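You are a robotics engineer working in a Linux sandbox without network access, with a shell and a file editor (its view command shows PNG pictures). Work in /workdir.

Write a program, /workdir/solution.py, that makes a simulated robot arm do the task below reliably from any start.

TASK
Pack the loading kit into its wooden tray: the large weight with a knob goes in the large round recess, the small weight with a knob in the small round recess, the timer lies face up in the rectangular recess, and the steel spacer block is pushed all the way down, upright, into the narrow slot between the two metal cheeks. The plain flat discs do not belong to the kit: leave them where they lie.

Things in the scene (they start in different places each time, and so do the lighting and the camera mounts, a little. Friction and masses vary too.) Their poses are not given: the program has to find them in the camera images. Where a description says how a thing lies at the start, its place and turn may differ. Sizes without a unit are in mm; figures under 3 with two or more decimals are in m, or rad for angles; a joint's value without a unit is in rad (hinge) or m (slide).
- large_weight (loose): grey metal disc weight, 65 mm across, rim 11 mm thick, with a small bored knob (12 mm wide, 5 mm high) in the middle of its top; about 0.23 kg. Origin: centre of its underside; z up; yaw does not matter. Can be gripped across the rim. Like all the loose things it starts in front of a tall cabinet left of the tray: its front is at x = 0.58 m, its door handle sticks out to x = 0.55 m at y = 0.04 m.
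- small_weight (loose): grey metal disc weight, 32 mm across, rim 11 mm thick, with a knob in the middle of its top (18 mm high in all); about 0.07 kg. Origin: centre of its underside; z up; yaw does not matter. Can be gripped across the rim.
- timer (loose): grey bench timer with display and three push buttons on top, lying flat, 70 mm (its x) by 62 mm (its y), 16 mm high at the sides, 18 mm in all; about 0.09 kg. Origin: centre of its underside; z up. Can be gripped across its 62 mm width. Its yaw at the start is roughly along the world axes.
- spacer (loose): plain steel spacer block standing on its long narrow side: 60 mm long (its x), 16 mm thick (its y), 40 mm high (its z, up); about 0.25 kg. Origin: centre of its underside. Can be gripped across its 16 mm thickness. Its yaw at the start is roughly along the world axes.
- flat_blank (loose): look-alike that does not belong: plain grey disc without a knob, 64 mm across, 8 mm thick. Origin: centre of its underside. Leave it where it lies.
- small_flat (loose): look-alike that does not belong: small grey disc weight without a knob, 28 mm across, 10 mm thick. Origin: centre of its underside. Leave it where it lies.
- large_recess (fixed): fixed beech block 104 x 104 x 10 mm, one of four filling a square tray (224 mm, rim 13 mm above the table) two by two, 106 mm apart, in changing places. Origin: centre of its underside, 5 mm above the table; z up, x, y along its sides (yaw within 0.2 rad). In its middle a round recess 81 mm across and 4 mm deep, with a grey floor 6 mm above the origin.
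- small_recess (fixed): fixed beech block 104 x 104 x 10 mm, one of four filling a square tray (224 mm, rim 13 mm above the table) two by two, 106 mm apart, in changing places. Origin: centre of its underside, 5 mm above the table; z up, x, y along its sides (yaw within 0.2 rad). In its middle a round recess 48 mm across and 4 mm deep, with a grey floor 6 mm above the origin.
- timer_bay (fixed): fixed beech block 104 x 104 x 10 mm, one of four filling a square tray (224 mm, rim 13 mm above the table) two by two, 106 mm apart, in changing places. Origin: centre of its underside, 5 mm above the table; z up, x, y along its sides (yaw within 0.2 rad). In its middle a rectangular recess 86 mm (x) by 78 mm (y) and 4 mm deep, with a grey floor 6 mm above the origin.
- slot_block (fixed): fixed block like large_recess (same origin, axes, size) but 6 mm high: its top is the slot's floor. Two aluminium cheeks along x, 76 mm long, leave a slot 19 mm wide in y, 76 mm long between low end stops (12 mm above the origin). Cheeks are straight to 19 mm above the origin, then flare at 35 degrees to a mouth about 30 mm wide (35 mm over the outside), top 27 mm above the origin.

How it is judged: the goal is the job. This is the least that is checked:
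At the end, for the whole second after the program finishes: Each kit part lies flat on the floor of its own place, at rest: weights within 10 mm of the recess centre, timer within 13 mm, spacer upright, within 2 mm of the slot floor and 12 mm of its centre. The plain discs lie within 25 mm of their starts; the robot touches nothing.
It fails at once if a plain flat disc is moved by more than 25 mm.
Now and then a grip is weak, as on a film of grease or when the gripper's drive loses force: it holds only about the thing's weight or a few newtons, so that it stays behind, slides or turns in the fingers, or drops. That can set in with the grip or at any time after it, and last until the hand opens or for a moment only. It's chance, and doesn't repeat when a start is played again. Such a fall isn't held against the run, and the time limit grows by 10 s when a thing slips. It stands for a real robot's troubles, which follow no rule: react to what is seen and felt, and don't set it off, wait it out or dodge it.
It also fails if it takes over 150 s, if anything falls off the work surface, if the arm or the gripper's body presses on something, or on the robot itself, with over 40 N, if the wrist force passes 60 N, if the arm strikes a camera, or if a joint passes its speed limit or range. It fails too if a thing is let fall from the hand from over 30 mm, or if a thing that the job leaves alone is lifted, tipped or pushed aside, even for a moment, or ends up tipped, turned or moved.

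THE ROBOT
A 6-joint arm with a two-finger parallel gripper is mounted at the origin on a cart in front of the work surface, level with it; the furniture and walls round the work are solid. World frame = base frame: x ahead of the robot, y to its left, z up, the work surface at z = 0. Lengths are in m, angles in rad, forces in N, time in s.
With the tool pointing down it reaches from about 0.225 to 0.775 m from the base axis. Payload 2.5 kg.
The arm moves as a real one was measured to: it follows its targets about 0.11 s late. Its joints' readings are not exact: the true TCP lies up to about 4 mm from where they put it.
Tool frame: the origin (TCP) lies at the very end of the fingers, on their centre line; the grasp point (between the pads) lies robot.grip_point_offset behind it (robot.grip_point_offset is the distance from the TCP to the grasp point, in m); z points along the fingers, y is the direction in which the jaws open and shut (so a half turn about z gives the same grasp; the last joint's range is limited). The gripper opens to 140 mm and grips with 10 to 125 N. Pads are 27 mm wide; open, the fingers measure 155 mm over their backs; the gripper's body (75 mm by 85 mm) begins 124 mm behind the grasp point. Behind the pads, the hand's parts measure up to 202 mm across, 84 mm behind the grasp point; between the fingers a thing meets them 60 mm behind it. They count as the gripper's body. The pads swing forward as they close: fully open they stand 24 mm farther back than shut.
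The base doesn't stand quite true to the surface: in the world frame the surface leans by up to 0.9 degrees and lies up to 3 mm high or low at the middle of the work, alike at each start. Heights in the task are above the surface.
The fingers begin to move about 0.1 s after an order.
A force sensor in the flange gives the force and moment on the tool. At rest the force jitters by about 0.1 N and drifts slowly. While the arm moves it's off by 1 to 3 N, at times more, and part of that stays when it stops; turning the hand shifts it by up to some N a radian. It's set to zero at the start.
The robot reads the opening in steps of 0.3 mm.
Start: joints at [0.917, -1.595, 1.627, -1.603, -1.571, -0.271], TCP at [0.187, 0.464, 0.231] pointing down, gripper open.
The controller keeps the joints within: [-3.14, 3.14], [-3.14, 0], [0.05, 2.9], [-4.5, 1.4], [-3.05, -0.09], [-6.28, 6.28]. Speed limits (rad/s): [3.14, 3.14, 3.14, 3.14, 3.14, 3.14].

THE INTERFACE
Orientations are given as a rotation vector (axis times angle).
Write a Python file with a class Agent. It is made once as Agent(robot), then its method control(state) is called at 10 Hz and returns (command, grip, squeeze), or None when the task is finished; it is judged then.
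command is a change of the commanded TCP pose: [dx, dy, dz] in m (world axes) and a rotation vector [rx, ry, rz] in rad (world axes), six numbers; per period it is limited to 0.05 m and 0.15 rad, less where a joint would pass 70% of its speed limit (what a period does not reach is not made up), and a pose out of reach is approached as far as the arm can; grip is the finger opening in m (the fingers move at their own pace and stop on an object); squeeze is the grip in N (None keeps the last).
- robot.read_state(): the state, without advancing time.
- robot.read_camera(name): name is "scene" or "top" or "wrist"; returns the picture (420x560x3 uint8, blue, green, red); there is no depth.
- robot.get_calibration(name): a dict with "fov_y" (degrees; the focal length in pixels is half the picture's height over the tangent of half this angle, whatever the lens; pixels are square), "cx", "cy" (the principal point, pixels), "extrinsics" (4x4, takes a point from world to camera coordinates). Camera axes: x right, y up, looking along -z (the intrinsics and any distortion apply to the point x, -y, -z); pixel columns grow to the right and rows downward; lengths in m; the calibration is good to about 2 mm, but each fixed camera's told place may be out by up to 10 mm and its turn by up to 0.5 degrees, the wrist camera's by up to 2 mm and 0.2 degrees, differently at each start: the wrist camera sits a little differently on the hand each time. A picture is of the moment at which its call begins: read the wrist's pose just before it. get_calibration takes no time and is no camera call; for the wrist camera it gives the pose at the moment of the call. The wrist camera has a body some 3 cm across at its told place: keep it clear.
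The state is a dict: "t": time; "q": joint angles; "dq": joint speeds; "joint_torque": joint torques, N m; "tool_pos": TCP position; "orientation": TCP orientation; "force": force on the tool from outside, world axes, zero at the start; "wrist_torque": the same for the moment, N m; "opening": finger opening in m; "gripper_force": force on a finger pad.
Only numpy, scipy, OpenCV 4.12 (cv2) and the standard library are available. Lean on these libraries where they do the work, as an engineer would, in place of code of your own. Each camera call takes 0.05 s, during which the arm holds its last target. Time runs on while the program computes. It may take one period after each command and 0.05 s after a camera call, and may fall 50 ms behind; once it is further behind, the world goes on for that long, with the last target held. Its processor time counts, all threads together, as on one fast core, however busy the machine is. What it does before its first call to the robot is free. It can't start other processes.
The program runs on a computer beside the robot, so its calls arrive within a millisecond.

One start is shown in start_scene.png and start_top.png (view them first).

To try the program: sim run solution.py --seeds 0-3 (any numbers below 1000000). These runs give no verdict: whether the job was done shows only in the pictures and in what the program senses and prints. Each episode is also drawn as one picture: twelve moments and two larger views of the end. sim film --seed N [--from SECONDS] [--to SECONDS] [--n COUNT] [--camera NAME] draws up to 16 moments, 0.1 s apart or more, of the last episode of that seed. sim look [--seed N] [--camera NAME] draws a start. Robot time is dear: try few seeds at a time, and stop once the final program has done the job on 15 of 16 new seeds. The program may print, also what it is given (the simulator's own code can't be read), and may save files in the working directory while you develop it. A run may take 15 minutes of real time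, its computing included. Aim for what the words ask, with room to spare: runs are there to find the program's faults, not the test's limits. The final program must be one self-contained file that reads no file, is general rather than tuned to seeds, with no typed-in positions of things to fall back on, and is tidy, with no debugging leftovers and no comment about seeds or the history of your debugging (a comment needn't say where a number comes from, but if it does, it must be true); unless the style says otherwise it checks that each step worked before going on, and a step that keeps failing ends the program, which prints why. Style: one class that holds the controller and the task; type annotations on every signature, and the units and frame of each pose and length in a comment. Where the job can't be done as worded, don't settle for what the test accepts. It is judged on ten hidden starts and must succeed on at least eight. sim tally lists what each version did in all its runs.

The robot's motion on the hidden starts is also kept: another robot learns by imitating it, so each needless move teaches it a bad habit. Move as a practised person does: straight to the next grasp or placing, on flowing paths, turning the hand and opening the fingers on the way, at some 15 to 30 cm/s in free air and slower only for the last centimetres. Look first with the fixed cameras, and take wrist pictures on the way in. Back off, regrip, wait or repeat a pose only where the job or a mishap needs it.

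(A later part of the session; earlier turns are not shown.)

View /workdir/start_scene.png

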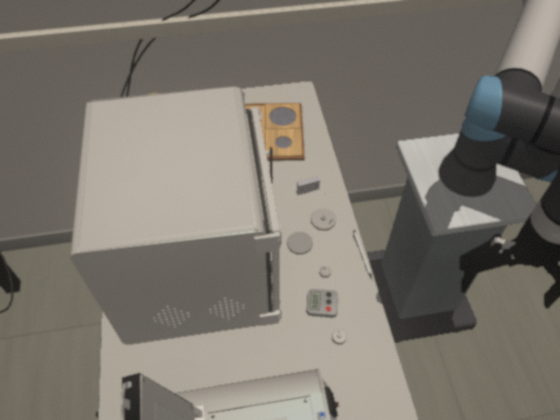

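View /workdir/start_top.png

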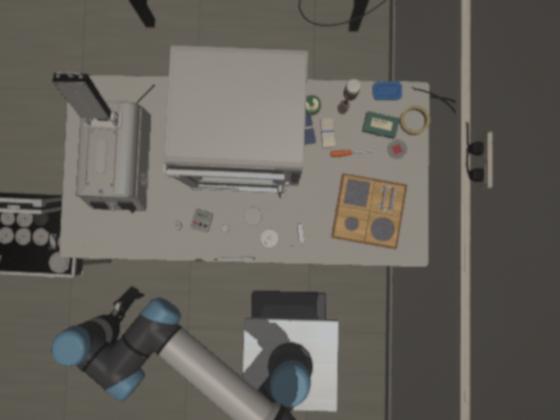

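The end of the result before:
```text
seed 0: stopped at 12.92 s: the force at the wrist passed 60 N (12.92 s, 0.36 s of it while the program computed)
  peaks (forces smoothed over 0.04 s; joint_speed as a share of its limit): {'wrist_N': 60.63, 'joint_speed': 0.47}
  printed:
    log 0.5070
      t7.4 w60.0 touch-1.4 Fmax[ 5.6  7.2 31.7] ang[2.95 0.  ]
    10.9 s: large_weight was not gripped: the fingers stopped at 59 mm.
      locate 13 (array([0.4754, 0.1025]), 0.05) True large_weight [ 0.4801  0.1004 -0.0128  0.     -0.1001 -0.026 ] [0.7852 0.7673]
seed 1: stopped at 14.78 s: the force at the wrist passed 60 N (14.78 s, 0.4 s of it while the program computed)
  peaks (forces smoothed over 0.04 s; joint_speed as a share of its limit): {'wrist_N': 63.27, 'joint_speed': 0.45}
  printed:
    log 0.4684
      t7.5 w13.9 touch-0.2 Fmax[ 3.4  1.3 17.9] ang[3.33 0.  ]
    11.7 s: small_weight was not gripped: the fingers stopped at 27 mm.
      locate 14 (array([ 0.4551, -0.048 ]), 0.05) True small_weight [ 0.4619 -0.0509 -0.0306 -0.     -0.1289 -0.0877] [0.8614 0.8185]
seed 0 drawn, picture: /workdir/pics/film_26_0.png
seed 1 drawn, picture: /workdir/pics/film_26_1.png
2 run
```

```bash
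cd /workdir; cat d/r_0.5070.txt; grep -A12 -B12 "small" d/r_0.4684.txt | grep '#'
```

View /workdir/pics/film_26_0.png

```text
0.00 pack/pick/travel   [0.1949 0.4616 0.2227 1.227  0.    ] z0.2312 F[0. 0. 0.] 0.0 o140.0 g0.0 c0.36
0.56 pack/pick/travel   [0.2113 0.4573 0.2058 1.305  0.    ] z0.2296 F[-0.9  0.4  0.2] 0.5 o140.0 g0.0 c0.00
0.66 pack/pick/travel   [0.2278 0.4529 0.1858 1.422  0.    ] z0.2212 F[-0.6  0.4  0.5] 1.2 o117.6 g0.0 c0.00
0.76 pack/pick/travel   [0.2443 0.4485 0.1658 1.542  0.    ] z0.2053 F[-1.  -0.9  0.3] 1.2 o92.5 g0.0 c0.00
0.86 pack/pick/travel   [0.2608 0.4441 0.1458 1.662  0.    ] z0.1860 F[ 0.9 -0.9 -0.5] -0.0 o77.0 g0.0 c0.00
0.96 pack/pick/travel   [0.2774 0.4397 0.1259 1.782  0.    ] z0.1661 F[-0.8  0.3 -0.5] -0.5 o77.0 g0.0 c0.00
      #2 timer [ 0.4918  0.3757 -0.0023  0.1832] True [0.9] k0.000 tab-0.0014
1.06 pack/pick/travel   [0.2936 0.4334 0.1099 1.902  0.    ] z0.1461 F[-0.3  0.9  0. ] 0.0 o77.0 g0.0 c0.02
1.21 pack/pick/travel   [0.31   0.4276 0.0978 2.022  0.    ] z0.1242 F[-0.3  0.6  0.2] 0.4 o77.0 g0.0 c0.00
1.31 pack/pick/travel   [0.3266 0.4222 0.0896 2.142  0.    ] z0.1107 F[-1.6 -0.1 -0.5] -0.9 o77.0 g0.0 c0.00
1.41 pack/pick/travel   [0.3432 0.4171 0.0852 2.262  0.    ] z0.0988 F[-0.   0.1 -0.4] -1.1 o77.0 g0.0 c0.00
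1.51 pack/pick/travel   [0.3599 0.4121 0.085  2.382  0.    ] z0.0905 F[ 0.3 -0.6 -0.2] -1.2 o77.0 g0.0 c0.00
1.61 pack/pick/travel   [0.3766 0.4073 0.085  2.502  0.    ] z0.0862 F[-0.5 -0.1  0.3] -0.3 o77.0 g0.0 c0.00
      #3 flat_blank [ 0.4276  0.3033 -0.0028  0.    ] True [0.8] k0.002 tab-0.0019
1.71 pack/pick/travel   [0.3934 0.4026 0.085  2.622  0.    ] z0.0851 F[-0.2 -0.9  0.1] -0.5 o77.0 g0.0 c0.02
1.86 pack/pick/travel   [0.4102 0.3979 0.0809 2.742  0.    ] z0.0850 F[-0.7 -1.3  0. ] -0.6 o77.0 g0.0 c0.00
1.96 pack/pick/travel   [0.427  0.3933 0.0752 2.862  0.    ] z0.0843 F[ 0.  -0.9  0.3] -0.0 o77.0 g0.0 c0.00
2.06 pack/pick/travel   [0.4438 0.3887 0.0688 2.982  0.    ] z0.0807 F[-0.4 -0.4  0.1] -0.0 o77.0 g0.0 c0.00
2.16 pack/pick/travel   [0.4606 0.3842 0.0622 3.102  0.    ] z0.0752 F[-0.6 -0.3 -0.3] -0.8 o77.0 g0.0 c0.00
      #4 timer [ 0.4921  0.3761 -0.0021  0.1827] True [0.87 0.42] k0.000 tab-0.0019
      #4 flat_blank [ 0.4272  0.3044 -0.002   0.    ] True [0.74 0.58] k0.002 tab-0.0019
2.26 pack/pick/travel   [0.4776 0.3798 0.0555 3.2035 0.    ] z0.0690 F[ 0.2 -0.4  0.6] 0.7 o77.0 g0.0 c0.02
2.41 pack/pick/travel   [0.4883 0.3771 0.0486 3.2749 0.    ] z0.0614 F[-0.3 -0.7 -0.2] -0.3 o77.0 g0.0 c0.00
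2.51 pack/pick/travel   [0.4921 0.3761 0.0333 3.3164 0.    ] z0.0555 F[-0.1 -1.2 -0.4] -1.0 o77.0 g0.0 c0.00
2.61 pack/pick/travel   [0.4921 0.3761 0.0191 3.3243 0.    ] z0.0471 F[ 0.8 -0.6  0.5] 0.5 o77.0 g0.0 c0.00
2.71 pack/pick/travel   [0.4921 0.3761 0.0088 3.3243 0.    ] z0.0335 F[ 0.1  0.1 -0.5] -1.0 o77.0 g0.0 c0.00
2.81 pack/pick/travel   [0.4921 0.3761 0.0024 3.3243 0.    ] z0.0199 F[ 0.  -0.3 -0.2] -0.9 o77.0 g0.0 c0.00
2.91 pack/pick/travel   [0.4921 0.3761 0.0004 3.3243 0.    ] z0.0097 F[ 0.3 -0.4  0.1] -0.5 o77.0 g0.0 c0.00
3.01 pack/pick          [0.4921 0.3761 0.0004 3.3243 0.    ] z0.0034 F[-0.4  0.   0.1] -0.5 o77.0 g0.0 c0.00
3.11 pack/pick          [0.4921 0.3761 0.0004 3.3243 0.    ] z0.0008 F[ 1.1  1.  -0.1] -0.7 o77.0 g0.0 c0.00
3.21 pack/pick          [0.4921 0.3761 0.0004 3.3243 0.    ] z0.0009 F[1.5 1.8 0.9] 0.3 o60.0 g42.2 c0.00
3.31 pack/travel        [0.4921 0.3761 0.0088 3.3243 0.    ] z0.0008 F[-0.1  0.   2.7] 4.9 o60.0 g42.7 c0.00
3.41 pack/travel        [0.4921 0.3761 0.0257 3.3243 0.    ] z0.0020 F[-0.3 -0.  -2.4] -2.6 o60.0 g42.2 c0.00
3.51 pack/travel        [0.4914 0.3677 0.0425 3.3028 0.    ] z0.0102 F[ 0.4  0.5 -1.7] -3.6 o60.0 g42.2 c0.00
3.61 pack/travel        [0.49   0.3509 0.0554 3.2822 0.    ] z0.0255 F[-0.1  0.4 -1. ] -3.9 o60.0 g42.2 c0.00
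3.71 pack/travel        [0.4879 0.3256 0.0644 3.2622 0.    ] z0.0415 F[ 0.1 -0.1  0.9] -1.1 o60.0 g42.2 c0.00
3.81 pack/travel        [0.4855 0.2957 0.0694 3.2422 0.    ] z0.0544 F[0.3 0.2 0.2] -1.7 o60.0 g42.2 c0.00
3.91 pack/travel        [0.4831 0.2658 0.0702 3.2222 0.    ] z0.0635 F[0.3 0.5 0.1] -1.7 o60.0 g42.2 c0.00
4.01 pack/travel        [0.4807 0.2359 0.0702 3.2022 0.    ] z0.0686 F[-0.3  0.4  0.3] -1.1 o60.0 g42.2 c0.00
4.11 pack/travel        [0.4782 0.206  0.0702 3.1822 0.    ] z0.0701 F[ 0.2 -0.6  0.5] -0.5 o60.0 g42.2 c0.00
4.21 pack/travel        [0.4758 0.1761 0.0702 3.1622 0.    ] z0.0703 F[ 0.4 -0.2  0. ] -0.9 o60.0 g42.2 c0.00
4.31 pack/travel        [0.4734 0.1462 0.0702 3.1422 0.    ] z0.0703 F[-0.5  0.1 -0.7] -2.4 o60.0 g42.2 c0.00
4.41 pack/travel        [0.4709 0.1163 0.0702 3.1222 0.    ] z0.0703 F[-0.9  0.8  0.2] -1.3 o60.0 g42.2 c0.00
4.51 pack/travel        [0.4685 0.0864 0.0702 3.1022 0.    ] z0.0702 F[ 0.3 -0.4 -0.2] -1.9 o60.0 g42.2 c0.00
4.61 pack/travel        [0.4661 0.0565 0.0702 3.0822 0.    ] z0.0702 F[-0.1  0.3  0.2] -1.2 o60.0 g42.2 c0.00
4.71 pack/travel        [0.4636 0.0266 0.0702 3.0622 0.    ] z0.0702 F[-0.1 -0.7  0.5] -0.4 o60.0 g42.2 c0.00
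4.81 pack/travel        [ 0.4612 -0.0033  0.0702  3.0422  0.    ] z0.0702 F[-0.1 -0.3 -0.3] -1.6 o60.0 g42.2 c0.00
4.91 pack/travel        [ 0.4588 -0.0332  0.0702  3.0222  0.    ] z0.0702 F[ 0.7  0.2 -0. ] -1.3 o60.0 g42.2 c0.00
5.01 pack/travel        [ 0.4564 -0.0631  0.0702  3.0022  0.    ] z0.0702 F[ 0.3  0.1 -0.1] -1.4 o60.0 g42.2 c0.00
5.11 pack/travel        [ 0.4539 -0.093   0.0702  2.9822  0.    ] z0.0702 F[-1.2  0.3 -0.6] -2.5 o60.0 g42.2 c0.00
5.21 pack/travel        [ 0.4515 -0.1229  0.0702  2.9622  0.    ] z0.0702 F[ 0.3 -0.3 -0.1] -2.1 o60.0 g42.2 c0.00
      #5 large_weight [ 0.4754  0.1027 -0.0039  0.    ] True [0.82] k0.007 tab-0.0025
      #5 spacer [ 0.4236 -0.0863  0.      0.12  ] False [0.26] k0.000 tab-0.0024
      #5 small_weight [ 0.5284  0.0469 -0.0036 -0.    ] True [0.8] k0.305 tab-0.0025
5.31 pack/travel        [ 0.4491 -0.1528  0.0702  2.9422  0.    ] z0.0701 F[ 0.5 -0.  -0.5] -3.0 o60.0 g42.2 c0.04
5.46 pack/travel        [ 0.4466 -0.1827  0.0702  2.9411  0.    ] z0.0701 F[-0.6  1.4  0.7] -1.1 o60.0 g42.2 c0.00
5.56 pack/travel        [ 0.4442 -0.2126  0.064   2.9411  0.    ] z0.0702 F[0.2 0.3 0.8] -0.1 o60.0 g42.2 c0.00
5.66 pack/travel        [ 0.4418 -0.2425  0.0622  2.9411  0.    ] z0.0691 F[ 0.5 -0.   0.4] -0.1 o60.0 g42.2 c0.00
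      #6 spacer [ 0.4279 -0.0848 -0.0013  0.1712] True [0.38 0.75] k0.000 tab-0.0033
      tray [ 0.5036 -0.2692 -0.0042 -0.1901  0.0002 -0.0002] [0.45]
5.76 pack/travel        [ 0.4419 -0.2693  0.0582  2.9515  0.    ] z0.0649 F[-0.3 -0.4 -0.6] -1.8 o60.0 g42.2 c0.04
5.91 pack/travel        [ 0.4418 -0.2897  0.0581  2.9515  0.    ] z0.0615 F[0.  0.5 0.3] -0.5 o60.0 g42.2 c0.00
      #7 spacer [ 0.4281 -0.084  -0.0027  0.1484] True [0.22 0.84 0.81] k0.000 tab-0.0034
      tray [ 0.5035 -0.2691 -0.0043 -0.1907 -0.0004  0.0006] [0.45 0.45]
6.01 pack/travel        [ 0.4415 -0.3034  0.058   2.9509  0.    ] z0.0589 F[ 0.   0.2 -0.3] -1.4 o60.0 g42.2 c0.03
6.16 pack/travel        [ 0.4414 -0.3107  0.0494  2.9509  0.    ] z0.0579 F[-0.3  0.2 -0. ] -1.2 o60.0 g42.2 c0.00
6.26 pack/travel        [ 0.4414 -0.3111  0.0353  2.9509  0.    ] z0.0563 F[-0.3 -0.9  0.4] -0.4 o60.0 g42.2 c0.00
6.36 pack/travel        [ 0.4414 -0.3111  0.0251  2.9509  0.    ] z0.0482 F[ 0.3 -0.6  0.2] -0.3 o60.0 g42.2 c0.00
6.46 pack/travel        [ 0.4414 -0.3111  0.0188  2.9509  0.    ] z0.0360 F[-0.1  0.1 -0.6] -1.7 o60.0 g42.2 c0.00
6.56 pack/set_down/set_down [ 0.4414 -0.3111  0.0149  2.9509  0.    ] z0.0259 F[-0.5 -0.3 -0.5] -2.1 o60.0 g42.2 c0.00
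6.66 pack/set_down/set_down [ 0.4414 -0.3111  0.0125  2.9509  0.    ] z0.0194 F[1.5 1.3 0.3] -1.3 o60.0 g42.2 c0.00
6.76 pack/set_down/set_down [ 0.4414 -0.3111  0.011   2.9509  0.    ] z0.0152 F[0.3 1.  0.4] -1.2 o60.0 g42.2 c0.00
6.86 pack/set_down/set_down [ 0.4414 -0.3111  0.0095  2.9509  0.    ] z0.0126 F[0.2 1.  0.2] -1.4 o60.0 g42.2 c0.00
6.96 pack/set_down/set_down [ 0.4414 -0.3111  0.008   2.9509  0.    ] z0.0109 F[0.2 0.9 0.6] -1.0 o60.0 g42.2 c0.00
7.06 pack/set_down/set_down [ 0.4414 -0.3111  0.0065  2.9509  0.    ] z0.0094 F[0.3 0.8 0.4] -1.2 o60.0 g42.2 c0.00
7.16 pack/set_down/set_down [ 0.4414 -0.3111  0.005   2.9509  0.    ] z0.0079 F[0.6 1.4 1.3] -0.3 o60.0 g42.2 c0.00
7.26 pack/set_down/set_down [ 0.4414 -0.3111  0.0075  2.9509  0.    ] z0.0075 F[-5.6  7.2 31.7] 30.1 o60.0 g45.2 c0.00
7.36 pack/release       [ 0.4414 -0.3111  0.0075  2.9509  0.    ] z0.0076 F[-3.9  5.9 26.4] 24.8 o60.0 g45.5 c0.00
7.46 pack/release       [ 0.4414 -0.3111  0.0075  2.9509  0.    ] z0.0078 F[1.9 0.1 4.4] 2.8 o60.0 g42.6 c0.00
7.56 pack/rise          [ 0.4414 -0.3111  0.0159  2.9509  0.    ] z0.0077 F[1.6 1.5 1.2] -0.4 o71.9 g0.0 c0.00
7.66 pack/rise          [ 0.4414 -0.3111  0.0328  2.9509  0.    ] z0.0091 F[1.1 1.2 0. ] -1.5 o71.9 g0.0 c0.00
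7.76 pack/rise          [ 0.4414 -0.3111  0.0528  2.9509  0.    ] z0.0175 F[0.8 1.4 0.3] -1.3 o71.9 g0.0 c0.00
7.86 pack/rise          [ 0.4414 -0.3111  0.0728  2.9509  0.    ] z0.0333 F[1.8 0.6 1.6] 0.1 o71.9 g0.0 c0.00
      #8 timer [ 0.4435 -0.312   0.0066 -0.1996] True [0.73] kinf tab-0.0041
      tray [ 0.5033 -0.2689 -0.0042 -0.1901 -0.0002  0.0005] [0.43 0.45 0.57]
7.96 pack/pick/travel   [ 0.4421 -0.3027  0.0862  2.9709  0.    ] z0.0526 F[0.  0.4 0.5] -0.7 o71.9 g0.0 c0.04
8.11 pack/pick/travel   [ 0.4435 -0.2858  0.0956  2.9909  0.    ] z0.0741 F[ 0.4 -0.3  0.2] -0.7 o71.9 g0.0 c0.00
8.21 pack/pick/travel   [ 0.4456 -0.2606  0.1011  3.0109  0.    ] z0.0854 F[-0.7 -0.1  0.9] 0.9 o80.0 g0.0 c0.00
8.31 pack/pick/travel   [ 0.448  -0.2307  0.1023  3.0309  0.    ] z0.0946 F[ 0.2 -0.6  0.2] 0.3 o80.0 g0.0 c0.00
8.41 pack/pick/travel   [ 0.4505 -0.2008  0.1023  3.0509  0.    ] z0.1002 F[ 0.3 -0.2  0.2] 0.6 o80.0 g0.0 c0.00
      #9 spacer [ 0.4281 -0.0839 -0.0028  0.1484] True [0.23 0.83 0.82 0.83] k0.000 tab-0.0033
      tray [ 0.5033 -0.2688 -0.0043 -0.1899 -0.0005  0.0003] [0.45 0.58 0.61]
8.51 pack/pick/travel   [ 0.4529 -0.1709  0.1022  3.0709  0.    ] z0.1020 F[ 0.1  1.5 -0.4] -0.4 o80.0 g0.0 c0.04
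8.66 pack/pick/travel   [ 0.4554 -0.141   0.1022  3.0909  0.    ] z0.1024 F[ 0.  -2.2 -0.7] -1.4 o80.0 g0.0 c0.00
8.76 pack/pick/travel   [ 0.4579 -0.1111  0.1022  3.1109  0.    ] z0.1022 F[1.3 0.7 0.1] -0.4 o80.0 g0.0 c0.00
8.86 pack/pick/travel   [ 0.4603 -0.0812  0.1022  3.1309  0.    ] z0.1022 F[-0.8  0.1 -0.5] -1.6 o80.0 g0.0 c0.00
      #10 large_weight [ 0.4754  0.103  -0.0041  0.    ] True [0.83 0.84] k0.007 tab-0.0030
      #10 spacer [ 0.4281 -0.0839 -0.0029  0.1475] True [0.82 0.82 0.83 0.76] k0.000 tab-0.0033
      #10 small_weight [ 0.5287  0.0474 -0.0044  0.    ] True [0.8  0.78] k0.295 tab-0.0032
      tray [ 0.5034 -0.2688 -0.0041 -0.1892  0.001   0.0004] [0.56 0.61 0.41]
8.96 pack/pick/travel   [ 0.4627 -0.0513  0.1021  3.1416  0.    ] z0.1022 F[-0.3 -0.7  0.3] -0.4 o80.0 g0.0 c0.04
9.11 pack/pick/travel   [ 0.4652 -0.0214  0.1021  3.1416  0.    ] z0.1023 F[-0.4 -0.7  0.1] -0.6 o80.0 g0.0 c0.00
9.21 pack/pick/travel   [0.4676 0.0085 0.1021 3.1416 0.    ] z0.1022 F[-0.3 -0.1 -0.4] -1.6 o80.0 g0.0 c0.00
9.31 pack/pick/travel   [0.4701 0.0384 0.0937 3.1416 0.    ] z0.1022 F[0.3 0.2 0. ] -1.0 o80.0 g0.0 c0.00
9.41 pack/pick/travel   [0.4722 0.0643 0.0808 3.1416 0.    ] z0.1006 F[-0.2  0.5  1.7] 2.3 o80.0 g0.0 c0.00
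9.51 pack/pick/travel   [0.4738 0.0837 0.0686 3.1416 0.    ] z0.0928 F[ 0.1  0.7 -0.4] -0.1 o80.0 g0.0 c0.00
      #11 large_weight [ 0.4754  0.1025 -0.0034  0.    ] True [0.81 0.82 0.66] k0.200 tab-0.0025
      #11 spacer [ 0.4281 -0.0838 -0.0029  0.1486] True [0.82 0.86 0.74 0.38] k0.000 tab-0.0032
      #11 small_weight [ 0.5275  0.0458 -0.0013 -0.    ] True [0.77 0.73 0.8 ] k0.236 tab-0.0027
      #11 small_flat [ 0.4815  0.2263 -0.0024 -0.    ] True [0.77] k-0.269 tab-0.0020
9.61 pack/pick/travel   [0.4749 0.0964 0.0576 3.1416 0.    ] z0.0810 F[1.2 0.  0.6] 1.4 o80.0 g0.0 c0.03
9.76 pack/pick/travel   [0.4754 0.1025 0.0381 3.1416 0.    ] z0.0673 F[-0.1 -0.2 -0.2] 0.5 o80.0 g0.0 c0.00
9.86 pack/pick/travel   [0.4754 0.1025 0.0223 3.1416 0.    ] z0.0560 F[-0.7  0.5  0.2] 1.1 o80.0 g0.0 c0.00
9.96 pack/pick/travel   [0.4754 0.1025 0.0104 3.1416 0.    ] z0.0389 F[-0.3  0.1 -0.9] -1.0 o80.0 g0.0 c0.00
10.06 pack/pick/travel   [0.4754 0.1025 0.0025 3.1416 0.    ] z0.0233 F[ 0.7  0.9 -0.1] -0.2 o80.0 g0.0 c0.00
10.16 pack/pick/travel   [ 0.4754  0.1025 -0.0016  3.1416  0.    ] z0.0114 F[-0.   0.  -0.4] -1.0 o80.0 g0.0 c0.00
10.26 pack/pick/travel   [ 0.4754  0.1025 -0.0017  3.1416  0.    ] z0.0034 F[-0.4 -0.5 -0.2] -1.0 o80.0 g0.0 c0.00
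10.36 pack/pick          [ 0.4754  0.1025 -0.0017  3.1416  0.    ] z-0.0007 F[ 0.2 -0.6  0.3] -0.2 o80.0 g0.0 c0.00
10.46 pack/pick          [ 0.4754  0.1025 -0.0017  3.1416  0.    ] z-0.0016 F[0.2 0.3 0.6] 0.1 o80.0 g0.0 c0.00
10.56 pack/pick          [ 0.4754  0.1025 -0.0017  3.1416  0.    ] z-0.0016 F[-9.  -0.9 21.8] 21.3 o59.3 g39.1 c0.00
10.66 pack/pick/release  [ 0.4754  0.1025 -0.0017  3.1416  0.    ] z-0.0012 F[-1.8 -0.4  9.9] 9.4 o59.0 g39.4 c0.00
10.76 pack/pick/release  [ 0.4754  0.1025 -0.0017  3.1416  0.    ] z-0.0012 F[-2.2 -0.4  9.8] 9.3 o59.0 g39.4 c0.00
10.86 search/rise        [0.4754 0.1025 0.0067 3.1416 0.    ] z-0.0017 F[0.5 0.4 0.9] 0.4 o76.6 g0.0 c0.00
10.96 search/rise        [0.4754 0.1025 0.0236 3.1416 0.    ] z-0.0001 F[ 0.9  0.4 -1.2] -1.7 o77.0 g0.0 c0.00
11.06 search/rise        [0.4754 0.1025 0.0436 3.1416 0.    ] z0.0083 F[ 0.7  0.1 -0.9] -1.4 o77.0 g0.0 c0.00
11.16 search/rise        [0.4754 0.1025 0.0636 3.1416 0.    ] z0.0241 F[-0.9  1.1 -1.8] -2.3 o77.0 g0.0 c0.00
11.26 search/travel      [0.48   0.1025 0.0808 3.1416 0.    ] z0.0434 F[-0.4 -0.4  0.1] -0.3 o77.0 g0.0 c0.00
11.36 search/travel      [0.48   0.1025 0.0941 3.1416 0.    ] z0.0628 F[-0.2  0.   0. ] -0.3 o77.0 g0.0 c0.00
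11.46 search/travel      [0.48   0.1025 0.1034 3.1416 0.    ] z0.0798 F[ 1.1 -0.1 -0.2] -0.7 o98.6 g0.0 c0.00
11.56 search/travel      [0.48   0.1025 0.1089 3.1416 0.    ] z0.0931 F[-0.3  0.3  0.4] 0.2 o100.0 g0.0 c0.00
11.66 search/travel      [0.48   0.1025 0.11   3.1416 0.    ] z0.1025 F[ 0.1 -0.1  0.4] 0.6 o100.0 g0.0 c0.00
      #12 flat_blank [ 0.4255  0.3084 -0.0019  0.    ] True [0.85] k0.002 tab-0.0024
      #12 spacer [ 0.4294 -0.0867 -0.0031  0.1529] True [0.87] k0.000 tab-0.0035
      #12 small_weight [ 0.5291  0.0446 -0.0035  0.    ] True [0.74] k0.148 tab-0.0032
      #12 small_flat [ 0.4813  0.2264 -0.0024 -0.    ] True [0.76] k-0.189 tab-0.0027
11.76 search             [0.48   0.1025 0.11   3.1416 0.    ] z0.1079 F[ 0.1 -0.   0. ] 0.3 o100.0 g0.0 c0.01
      #13 flat_blank [ 0.4255  0.3083 -0.0018  0.    ] True [0.85 0.85] k0.002 tab-0.0021
      #13 spacer [ 0.4294 -0.0866 -0.003   0.1514] True [0.87 0.85] k0.000 tab-0.0034
      #13 small_weight [ 0.5292  0.0445 -0.004  -0.    ] True [0.73 0.79] k0.207 tab-0.0031
      #13 small_flat [ 0.4814  0.226  -0.0014 -0.    ] True [0.74 0.69] k-0.171 tab-0.0024
      #14 flat_blank [ 0.4255  0.3083 -0.0018 -0.    ] True [0.85 0.85 0.84] k-0.013 tab-0.0019
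      #14 spacer [ 0.4294 -0.0866 -0.003   0.153 ] True [0.87 0.85 0.86] k0.000 tab-0.0033
      #14 small_weight [ 0.5293  0.0445 -0.0041 -0.    ] True [0.73 0.79 0.77] k0.195 tab-0.0030
      #14 small_flat [ 0.4813  0.2259 -0.0011 -0.    ] True [0.74 0.72 0.77] k-0.216 tab-0.0023
11.91 pack/pick/travel   [0.4801 0.1004 0.1016 3.1416 0.    ] z0.1099 F[ 0.2  0.1 -0.4] -0.6 o100.0 g0.0 c0.07
12.11 pack/pick/travel   [0.4801 0.1004 0.0847 3.1416 0.    ] z0.1084 F[0.2 0.2 0.4] 0.7 o100.0 g0.0 c0.00
12.21 pack/pick/travel   [0.4801 0.1004 0.0646 3.1416 0.    ] z0.0999 F[-0.2 -0.3  0.6] 1.5 o80.7 g0.0 c0.00
12.31 pack/pick/travel   [0.4801 0.1004 0.0446 3.1416 0.    ] z0.0841 F[ 0.   0.3 -0.2] 0.6 o80.0 g0.0 c0.00
12.41 pack/pick/travel   [0.4801 0.1004 0.0255 3.1416 0.    ] z0.0648 F[-0.6  0.5 -0.9] -1.0 o80.0 g0.0 c0.00
12.51 pack/pick/travel   [0.4801 0.1004 0.0102 3.1416 0.    ] z0.0450 F[ 0.1  0.7 -0.3] -0.7 o80.0 g0.0 c0.00
12.61 pack/pick/travel   [ 0.4801  0.1004 -0.0011  3.1416  0.    ] z0.0264 F[-0.1 -0.   0. ] -0.4 o80.0 g0.0 c0.00
12.71 pack/pick/travel   [ 0.4801  0.1004 -0.0086  3.1416  0.    ] z0.0112 F[ 0.1 -0.8  0.2] -0.1 o80.0 g0.0 c0.00
12.81 pack/pick/travel   [ 0.4801  0.1004 -0.012   3.1416  0.    ] z-0.0002 F[ 0.2  0.3 -0.2] -0.6 o80.0 g0.0 c0.00
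12.91 pack/pick/travel   [ 0.4803  0.1007 -0.005   3.1416  0.    ] z-0.0070 F[-33.8  -5.   78.6] 78.2 o80.0 g39.4 c0.00      #2 spacer [ 0.4534  0.4304 -0.0026  0.0233] True [0.9] k0.000 tab-0.0013
      #2 small_weight [ 0.4618  0.349  -0.0008  0.    ] True [0.78] k0.290 tab-0.0013
      #4 flat_blank [ 0.4367  0.2693 -0.0016 -0.    ] True [0.67] k0.001 tab-0.0013
      #5 timer [ 0.4555  0.1737 -0.001   0.1668] True [0.88] k0.000 tab-0.0024
      #5 large_weight [ 0.5078  0.0874 -0.0041 -0.    ] True [0.86] k0.008 tab-0.0028
      #5 small_flat [ 0.4561 -0.0483 -0.0027  0.    ] True [0.61] k-0.165 tab-0.0034
      #6 large_weight [ 0.5072  0.0875 -0.004  -0.    ] True [0.81 0.6 ] k0.008 tab-0.0025
      #6 small_flat [ 0.4555 -0.0479 -0.0008  0.    ] True [0.6  0.82] k-0.282 tab-0.0026
      #7 small_flat [ 0.4552 -0.0479 -0.001  -0.    ] True [0.59 0.82 0.71] k-0.326 tab-0.0024
      #8 spacer [ 0.6022 -0.2503  0.0076  0.193 ] True [0.6] kinf tab-0.0035
      #8 small_flat [ 0.4551 -0.0479 -0.0009 -0.    ] True [0.61 0.81 0.73 0.43] k-0.278 tab-0.0022
      #9 timer [ 0.4553  0.1732 -0.0004  0.1652] True [0.87 0.65] k0.000 tab-0.0018
      #9 large_weight [ 0.5077  0.0873 -0.0044  0.    ] True [0.85 0.6  0.84] k0.213 tab-0.0022
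      #9 small_flat [ 0.4551 -0.048  -0.0006 -0.    ] True [0.81 0.73 0.42 0.7 ] k-0.234 tab-0.0020
      #10 timer [0.4551 0.1723 0.0008 0.1697] True [0.86 0.65 0.76] k0.000 tab-0.0004
      #10 large_weight [ 0.5068  0.0862 -0.0017 -0.    ] True [0.8  0.57 0.82 0.57] k0.180 tab-0.0010
      #10 flat_blank [0.4339 0.2723 0.0004 0.    ] True [0.36 0.85] k0.001 tab0.0002
      #10 small_flat [ 0.4551 -0.048  -0.0006 -0.    ] True [0.73 0.42 0.7  0.58] k-0.246 tab-0.0014
      #11 timer [0.4553 0.1723 0.0008 0.1698] True [0.85 0.63 0.77 0.69] k0.000 tab0.0001
      #11 flat_blank [ 0.434   0.2718  0.0009 -0.    ] True [0.41 0.81 0.81] k-0.012 tab0.0008
      #11 small_weight [0.4606 0.3513 0.0027 0.    ] True [0.73 0.83] k0.146 tab0.0012
      #12 timer [0.4559 0.1724 0.0004 0.1684] True [0.52 0.78 0.73 0.75] k0.000 tab0.0003
      #12 flat_blank [ 0.4341  0.2716  0.0012 -0.    ] True [0.41 0.79 0.83 0.75] k-0.015 tab0.0010
      #12 small_weight [0.4606 0.3514 0.0028 0.    ] True [0.71 0.83 0.68] k0.191 tab0.0015
```

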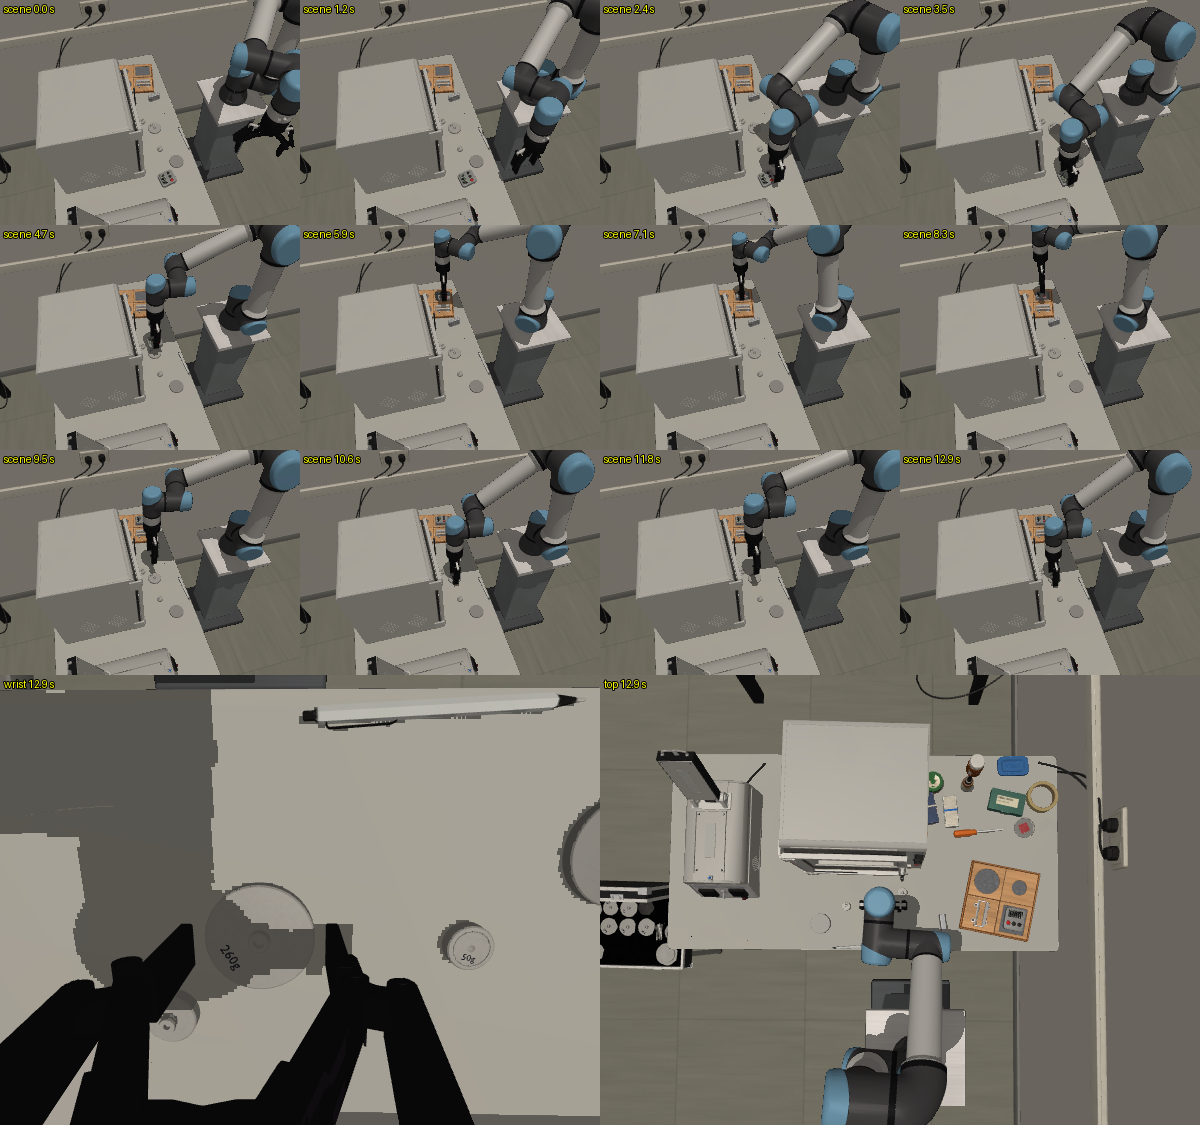

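```bash
cd /workdir; cat > touch_tail.py <<'E'

_B=Agent
class Agent(_B):
    def run(self):
        np.set_printoptions(precision=4,suppress=True,linewidth=200)
        heading = Rotation.from_rotvec(self.state["orientation"]).apply([1, 0, 0])
        self.hand = np.array([*self.state["tool_pos"], np.arctan2(heading[1], heading[0]), 0.0])
        self.survey(); print('mount',self.mount_error); res=[]
        for y,ws in ((.40,(.03,)),(.15,(.03,.065,.08)),(-.07,(.03,))):
            sp=grid((.40,y-.06),(.48,y+.04),.01); w=max(ws)/2
            room=np.min([b for d in (-w,0,w) for b,_ in self.obstacles(None,sp+[0,d])],axis=0); p=sp[room.argmax()]
            self.opening=.09
            g=self.travel(lambda:np.array([*p,.08,np.pi,0]))
            for i,o in enumerate(g):
                if i%3==2 and self.hand[2]>.06: self.look()
                yield o
            for w in ws:
                self.opening=w
                for i in range(9 if w==.03 else 3): yield self.pursue(np.array([*p,self.table(p)+.007-pad_retreat(w),np.pi,0]),.1,1)
                yield self.drive(np.zeros(5)); f=self.state['force'][2]
                while self.state['force'][2]-f<2.5: yield self.drive(np.array([0,0,-.005,0,0]))
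                res.append((p,w,self.state['tool_pos'][2]+pad_retreat(w),self.state['force'][2]-f))
                yield from self.rise(.004)
        yield from self.rise(.06); self.look()
        for p,w,z,f in res: print(p,w,'touch %.4f vision %.4f F %.1f'%(z,self.table(p),f))
        print({t.shape:np.round(self.heights.get(id(t),0),4).tolist() for t in (*self.things.values(),self.tray)})
E
cat solution.py touch_tail.py > touch.py; sim run touch.py --seeds 0-3
```

```text
seed 0: ran (17.89 s, 0.39 s of it while the program computed)
  peaks (forces smoothed over 0.04 s; joint_speed as a share of its limit): {'wrist_N': 13.96, 'joint_speed': 0.44}
  printed:
    mount [ 0.0008 -0.0009  0.0003]
    [0.4  0.44] 0.03 touch 0.0016 vision 0.0010 F 5.6
    [0.4  0.18] 0.03 touch 0.0006 vision -0.0002 F 11.0
    [0.4  0.18] 0.065 touch 0.0007 vision -0.0002 F 12.3
    [0.4  0.18] 0.08 touch 0.0007 vision -0.0002 F 12.3
    [ 0.48 -0.03] 0.03 touch -0.0009 vision -0.0013 F 11.9
    {'timer': [0.4921, 0.3778, 0.0006, 1.0], 'large_weight': [0.475, 0.1017, -0.0011, 1.0], 'flat_blank': [0.4256, 0.307, 0.0005, 1.0], 'spacer': [0.4285, -0.0851, -0.0014, 0.75], 'small_weight': [0.5278, 0.0459, -0.0011, 0.75], 'small_flat': [0.4811, 0.225, 0.0002, 1.0], 'tray': 0}
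seed 1: ran (17.97 s, 0.37 s of it while the program computed)
  peaks (forces smoothed over 0.04 s; joint_speed as a share of its limit): {'wrist_N': 15.91, 'joint_speed': 0.45}
  printed:
    mount [-0.0011 -0.0006 -0.0002]
    [0.4  0.39] 0.03 touch 0.0013 vision 0.0018 F 11.5
    [0.4  0.09] 0.03 touch 0.0003 vision -0.0006 F 5.0
    [0.4  0.09] 0.065 touch 0.0004 vision -0.0006 F 8.7
    [0.4  0.09] 0.08 touch 0.0004 vision -0.0006 F 10.7
    [ 0.4  -0.04] 0.03 touch -0.0005 vision -0.0017 F 14.6
    {'timer': [0.4552, 0.1727, 0.0004, 1.0], 'large_weight': [0.5077, 0.0863, -0.0027, 0.75], 'flat_blank': [0.434, 0.272, 0.001, 1.0], 'spacer': [0.452, 0.4331, 0.0016, 1.0], 'small_weight': [0.4611, 0.352, 0.0019, 1.0], 'small_flat': [0.4564, -0.0478, -0.0019, 0.75], 'tray': 0}
seed 2: ran (18.55 s, 0.4 s of it while the program computed)
  peaks (forces smoothed over 0.04 s; joint_speed as a share of its limit): {'wrist_N': 19.0, 'joint_speed': 0.44}
  printed:
    mount [ 0.0008 -0.001  -0.0008]
    [0.4  0.44] 0.03 touch 0.0015 vision 0.0009 F 8.6
    [0.4  0.17] 0.03 touch 0.0006 vision 0.0007 F 11.7
    [0.4  0.17] 0.065 touch 0.0006 vision 0.0007 F 13.7
    [0.4  0.17] 0.08 touch 0.0006 vision 0.0007 F 14.5
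    [ 0.4  -0.11] 0.03 touch -0.0011 vision 0.0003 F 18.2
    {'timer': [0.482, 0.2693, 0.0003, 1.0], 'large_weight': [0.4766, -0.0586, -0.0042, 0.25], 'flat_blank': [0.4668, 0.0682, 0.0013, 1.0], 'spacer': [0.4883, 0.1344, 0.0002, 0.75], 'small_weight': [0.449, 0.3659, 0.0012, 1.0], 'small_flat': [0.5225, 0.1776, -0.0006, 0.75], 'tray': 0}
seed 3: ran (18.17 s, 0.42 s of it while the program computed)
  peaks (forces smoothed over 0.04 s; joint_speed as a share of its limit): {'wrist_N': 13.49, 'joint_speed': 0.44}
  printed:
    mount [0.0004 0.0003 0.0008]
    [0.4  0.44] 0.03 touch 0.0016 vision 0.0004 F 4.9
    [0.44 0.17] 0.03 touch 0.0005 vision 0.0004 F 4.1
    [0.44 0.17] 0.065 touch 0.0005 vision 0.0004 F 6.9
    [0.44 0.17] 0.08 touch 0.0005 vision 0.0004 F 6.4
    [ 0.4  -0.09] 0.03 touch -0.0009 vision 0.0002 F 13.1
    {'timer': [0.4886, -0.0184, -0.0011, 0.5], 'large_weight': [0.448, 0.3704, -0.0003, 1.0], 'flat_blank': [0.423, 0.2806, 0.0006, 1.0], 'spacer': [0.5042, 0.1033, 0.0005, 1.0], 'small_weight': [0.5056, 0.2357, 0.0015, 1.0], 'small_flat': [0.4005, 0.104, 0.0003, 1.0], 'tray': 0}
seed 0 drawn, picture: /workdir/pics/film_30_0.png
seed 1 drawn, picture: /workdir/pics/film_30_1.png
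seed 2 drawn, picture: /workdir/pics/film_30_2.png
seed 3 drawn, picture: /workdir/pics/film_30_3.png
4 run
```

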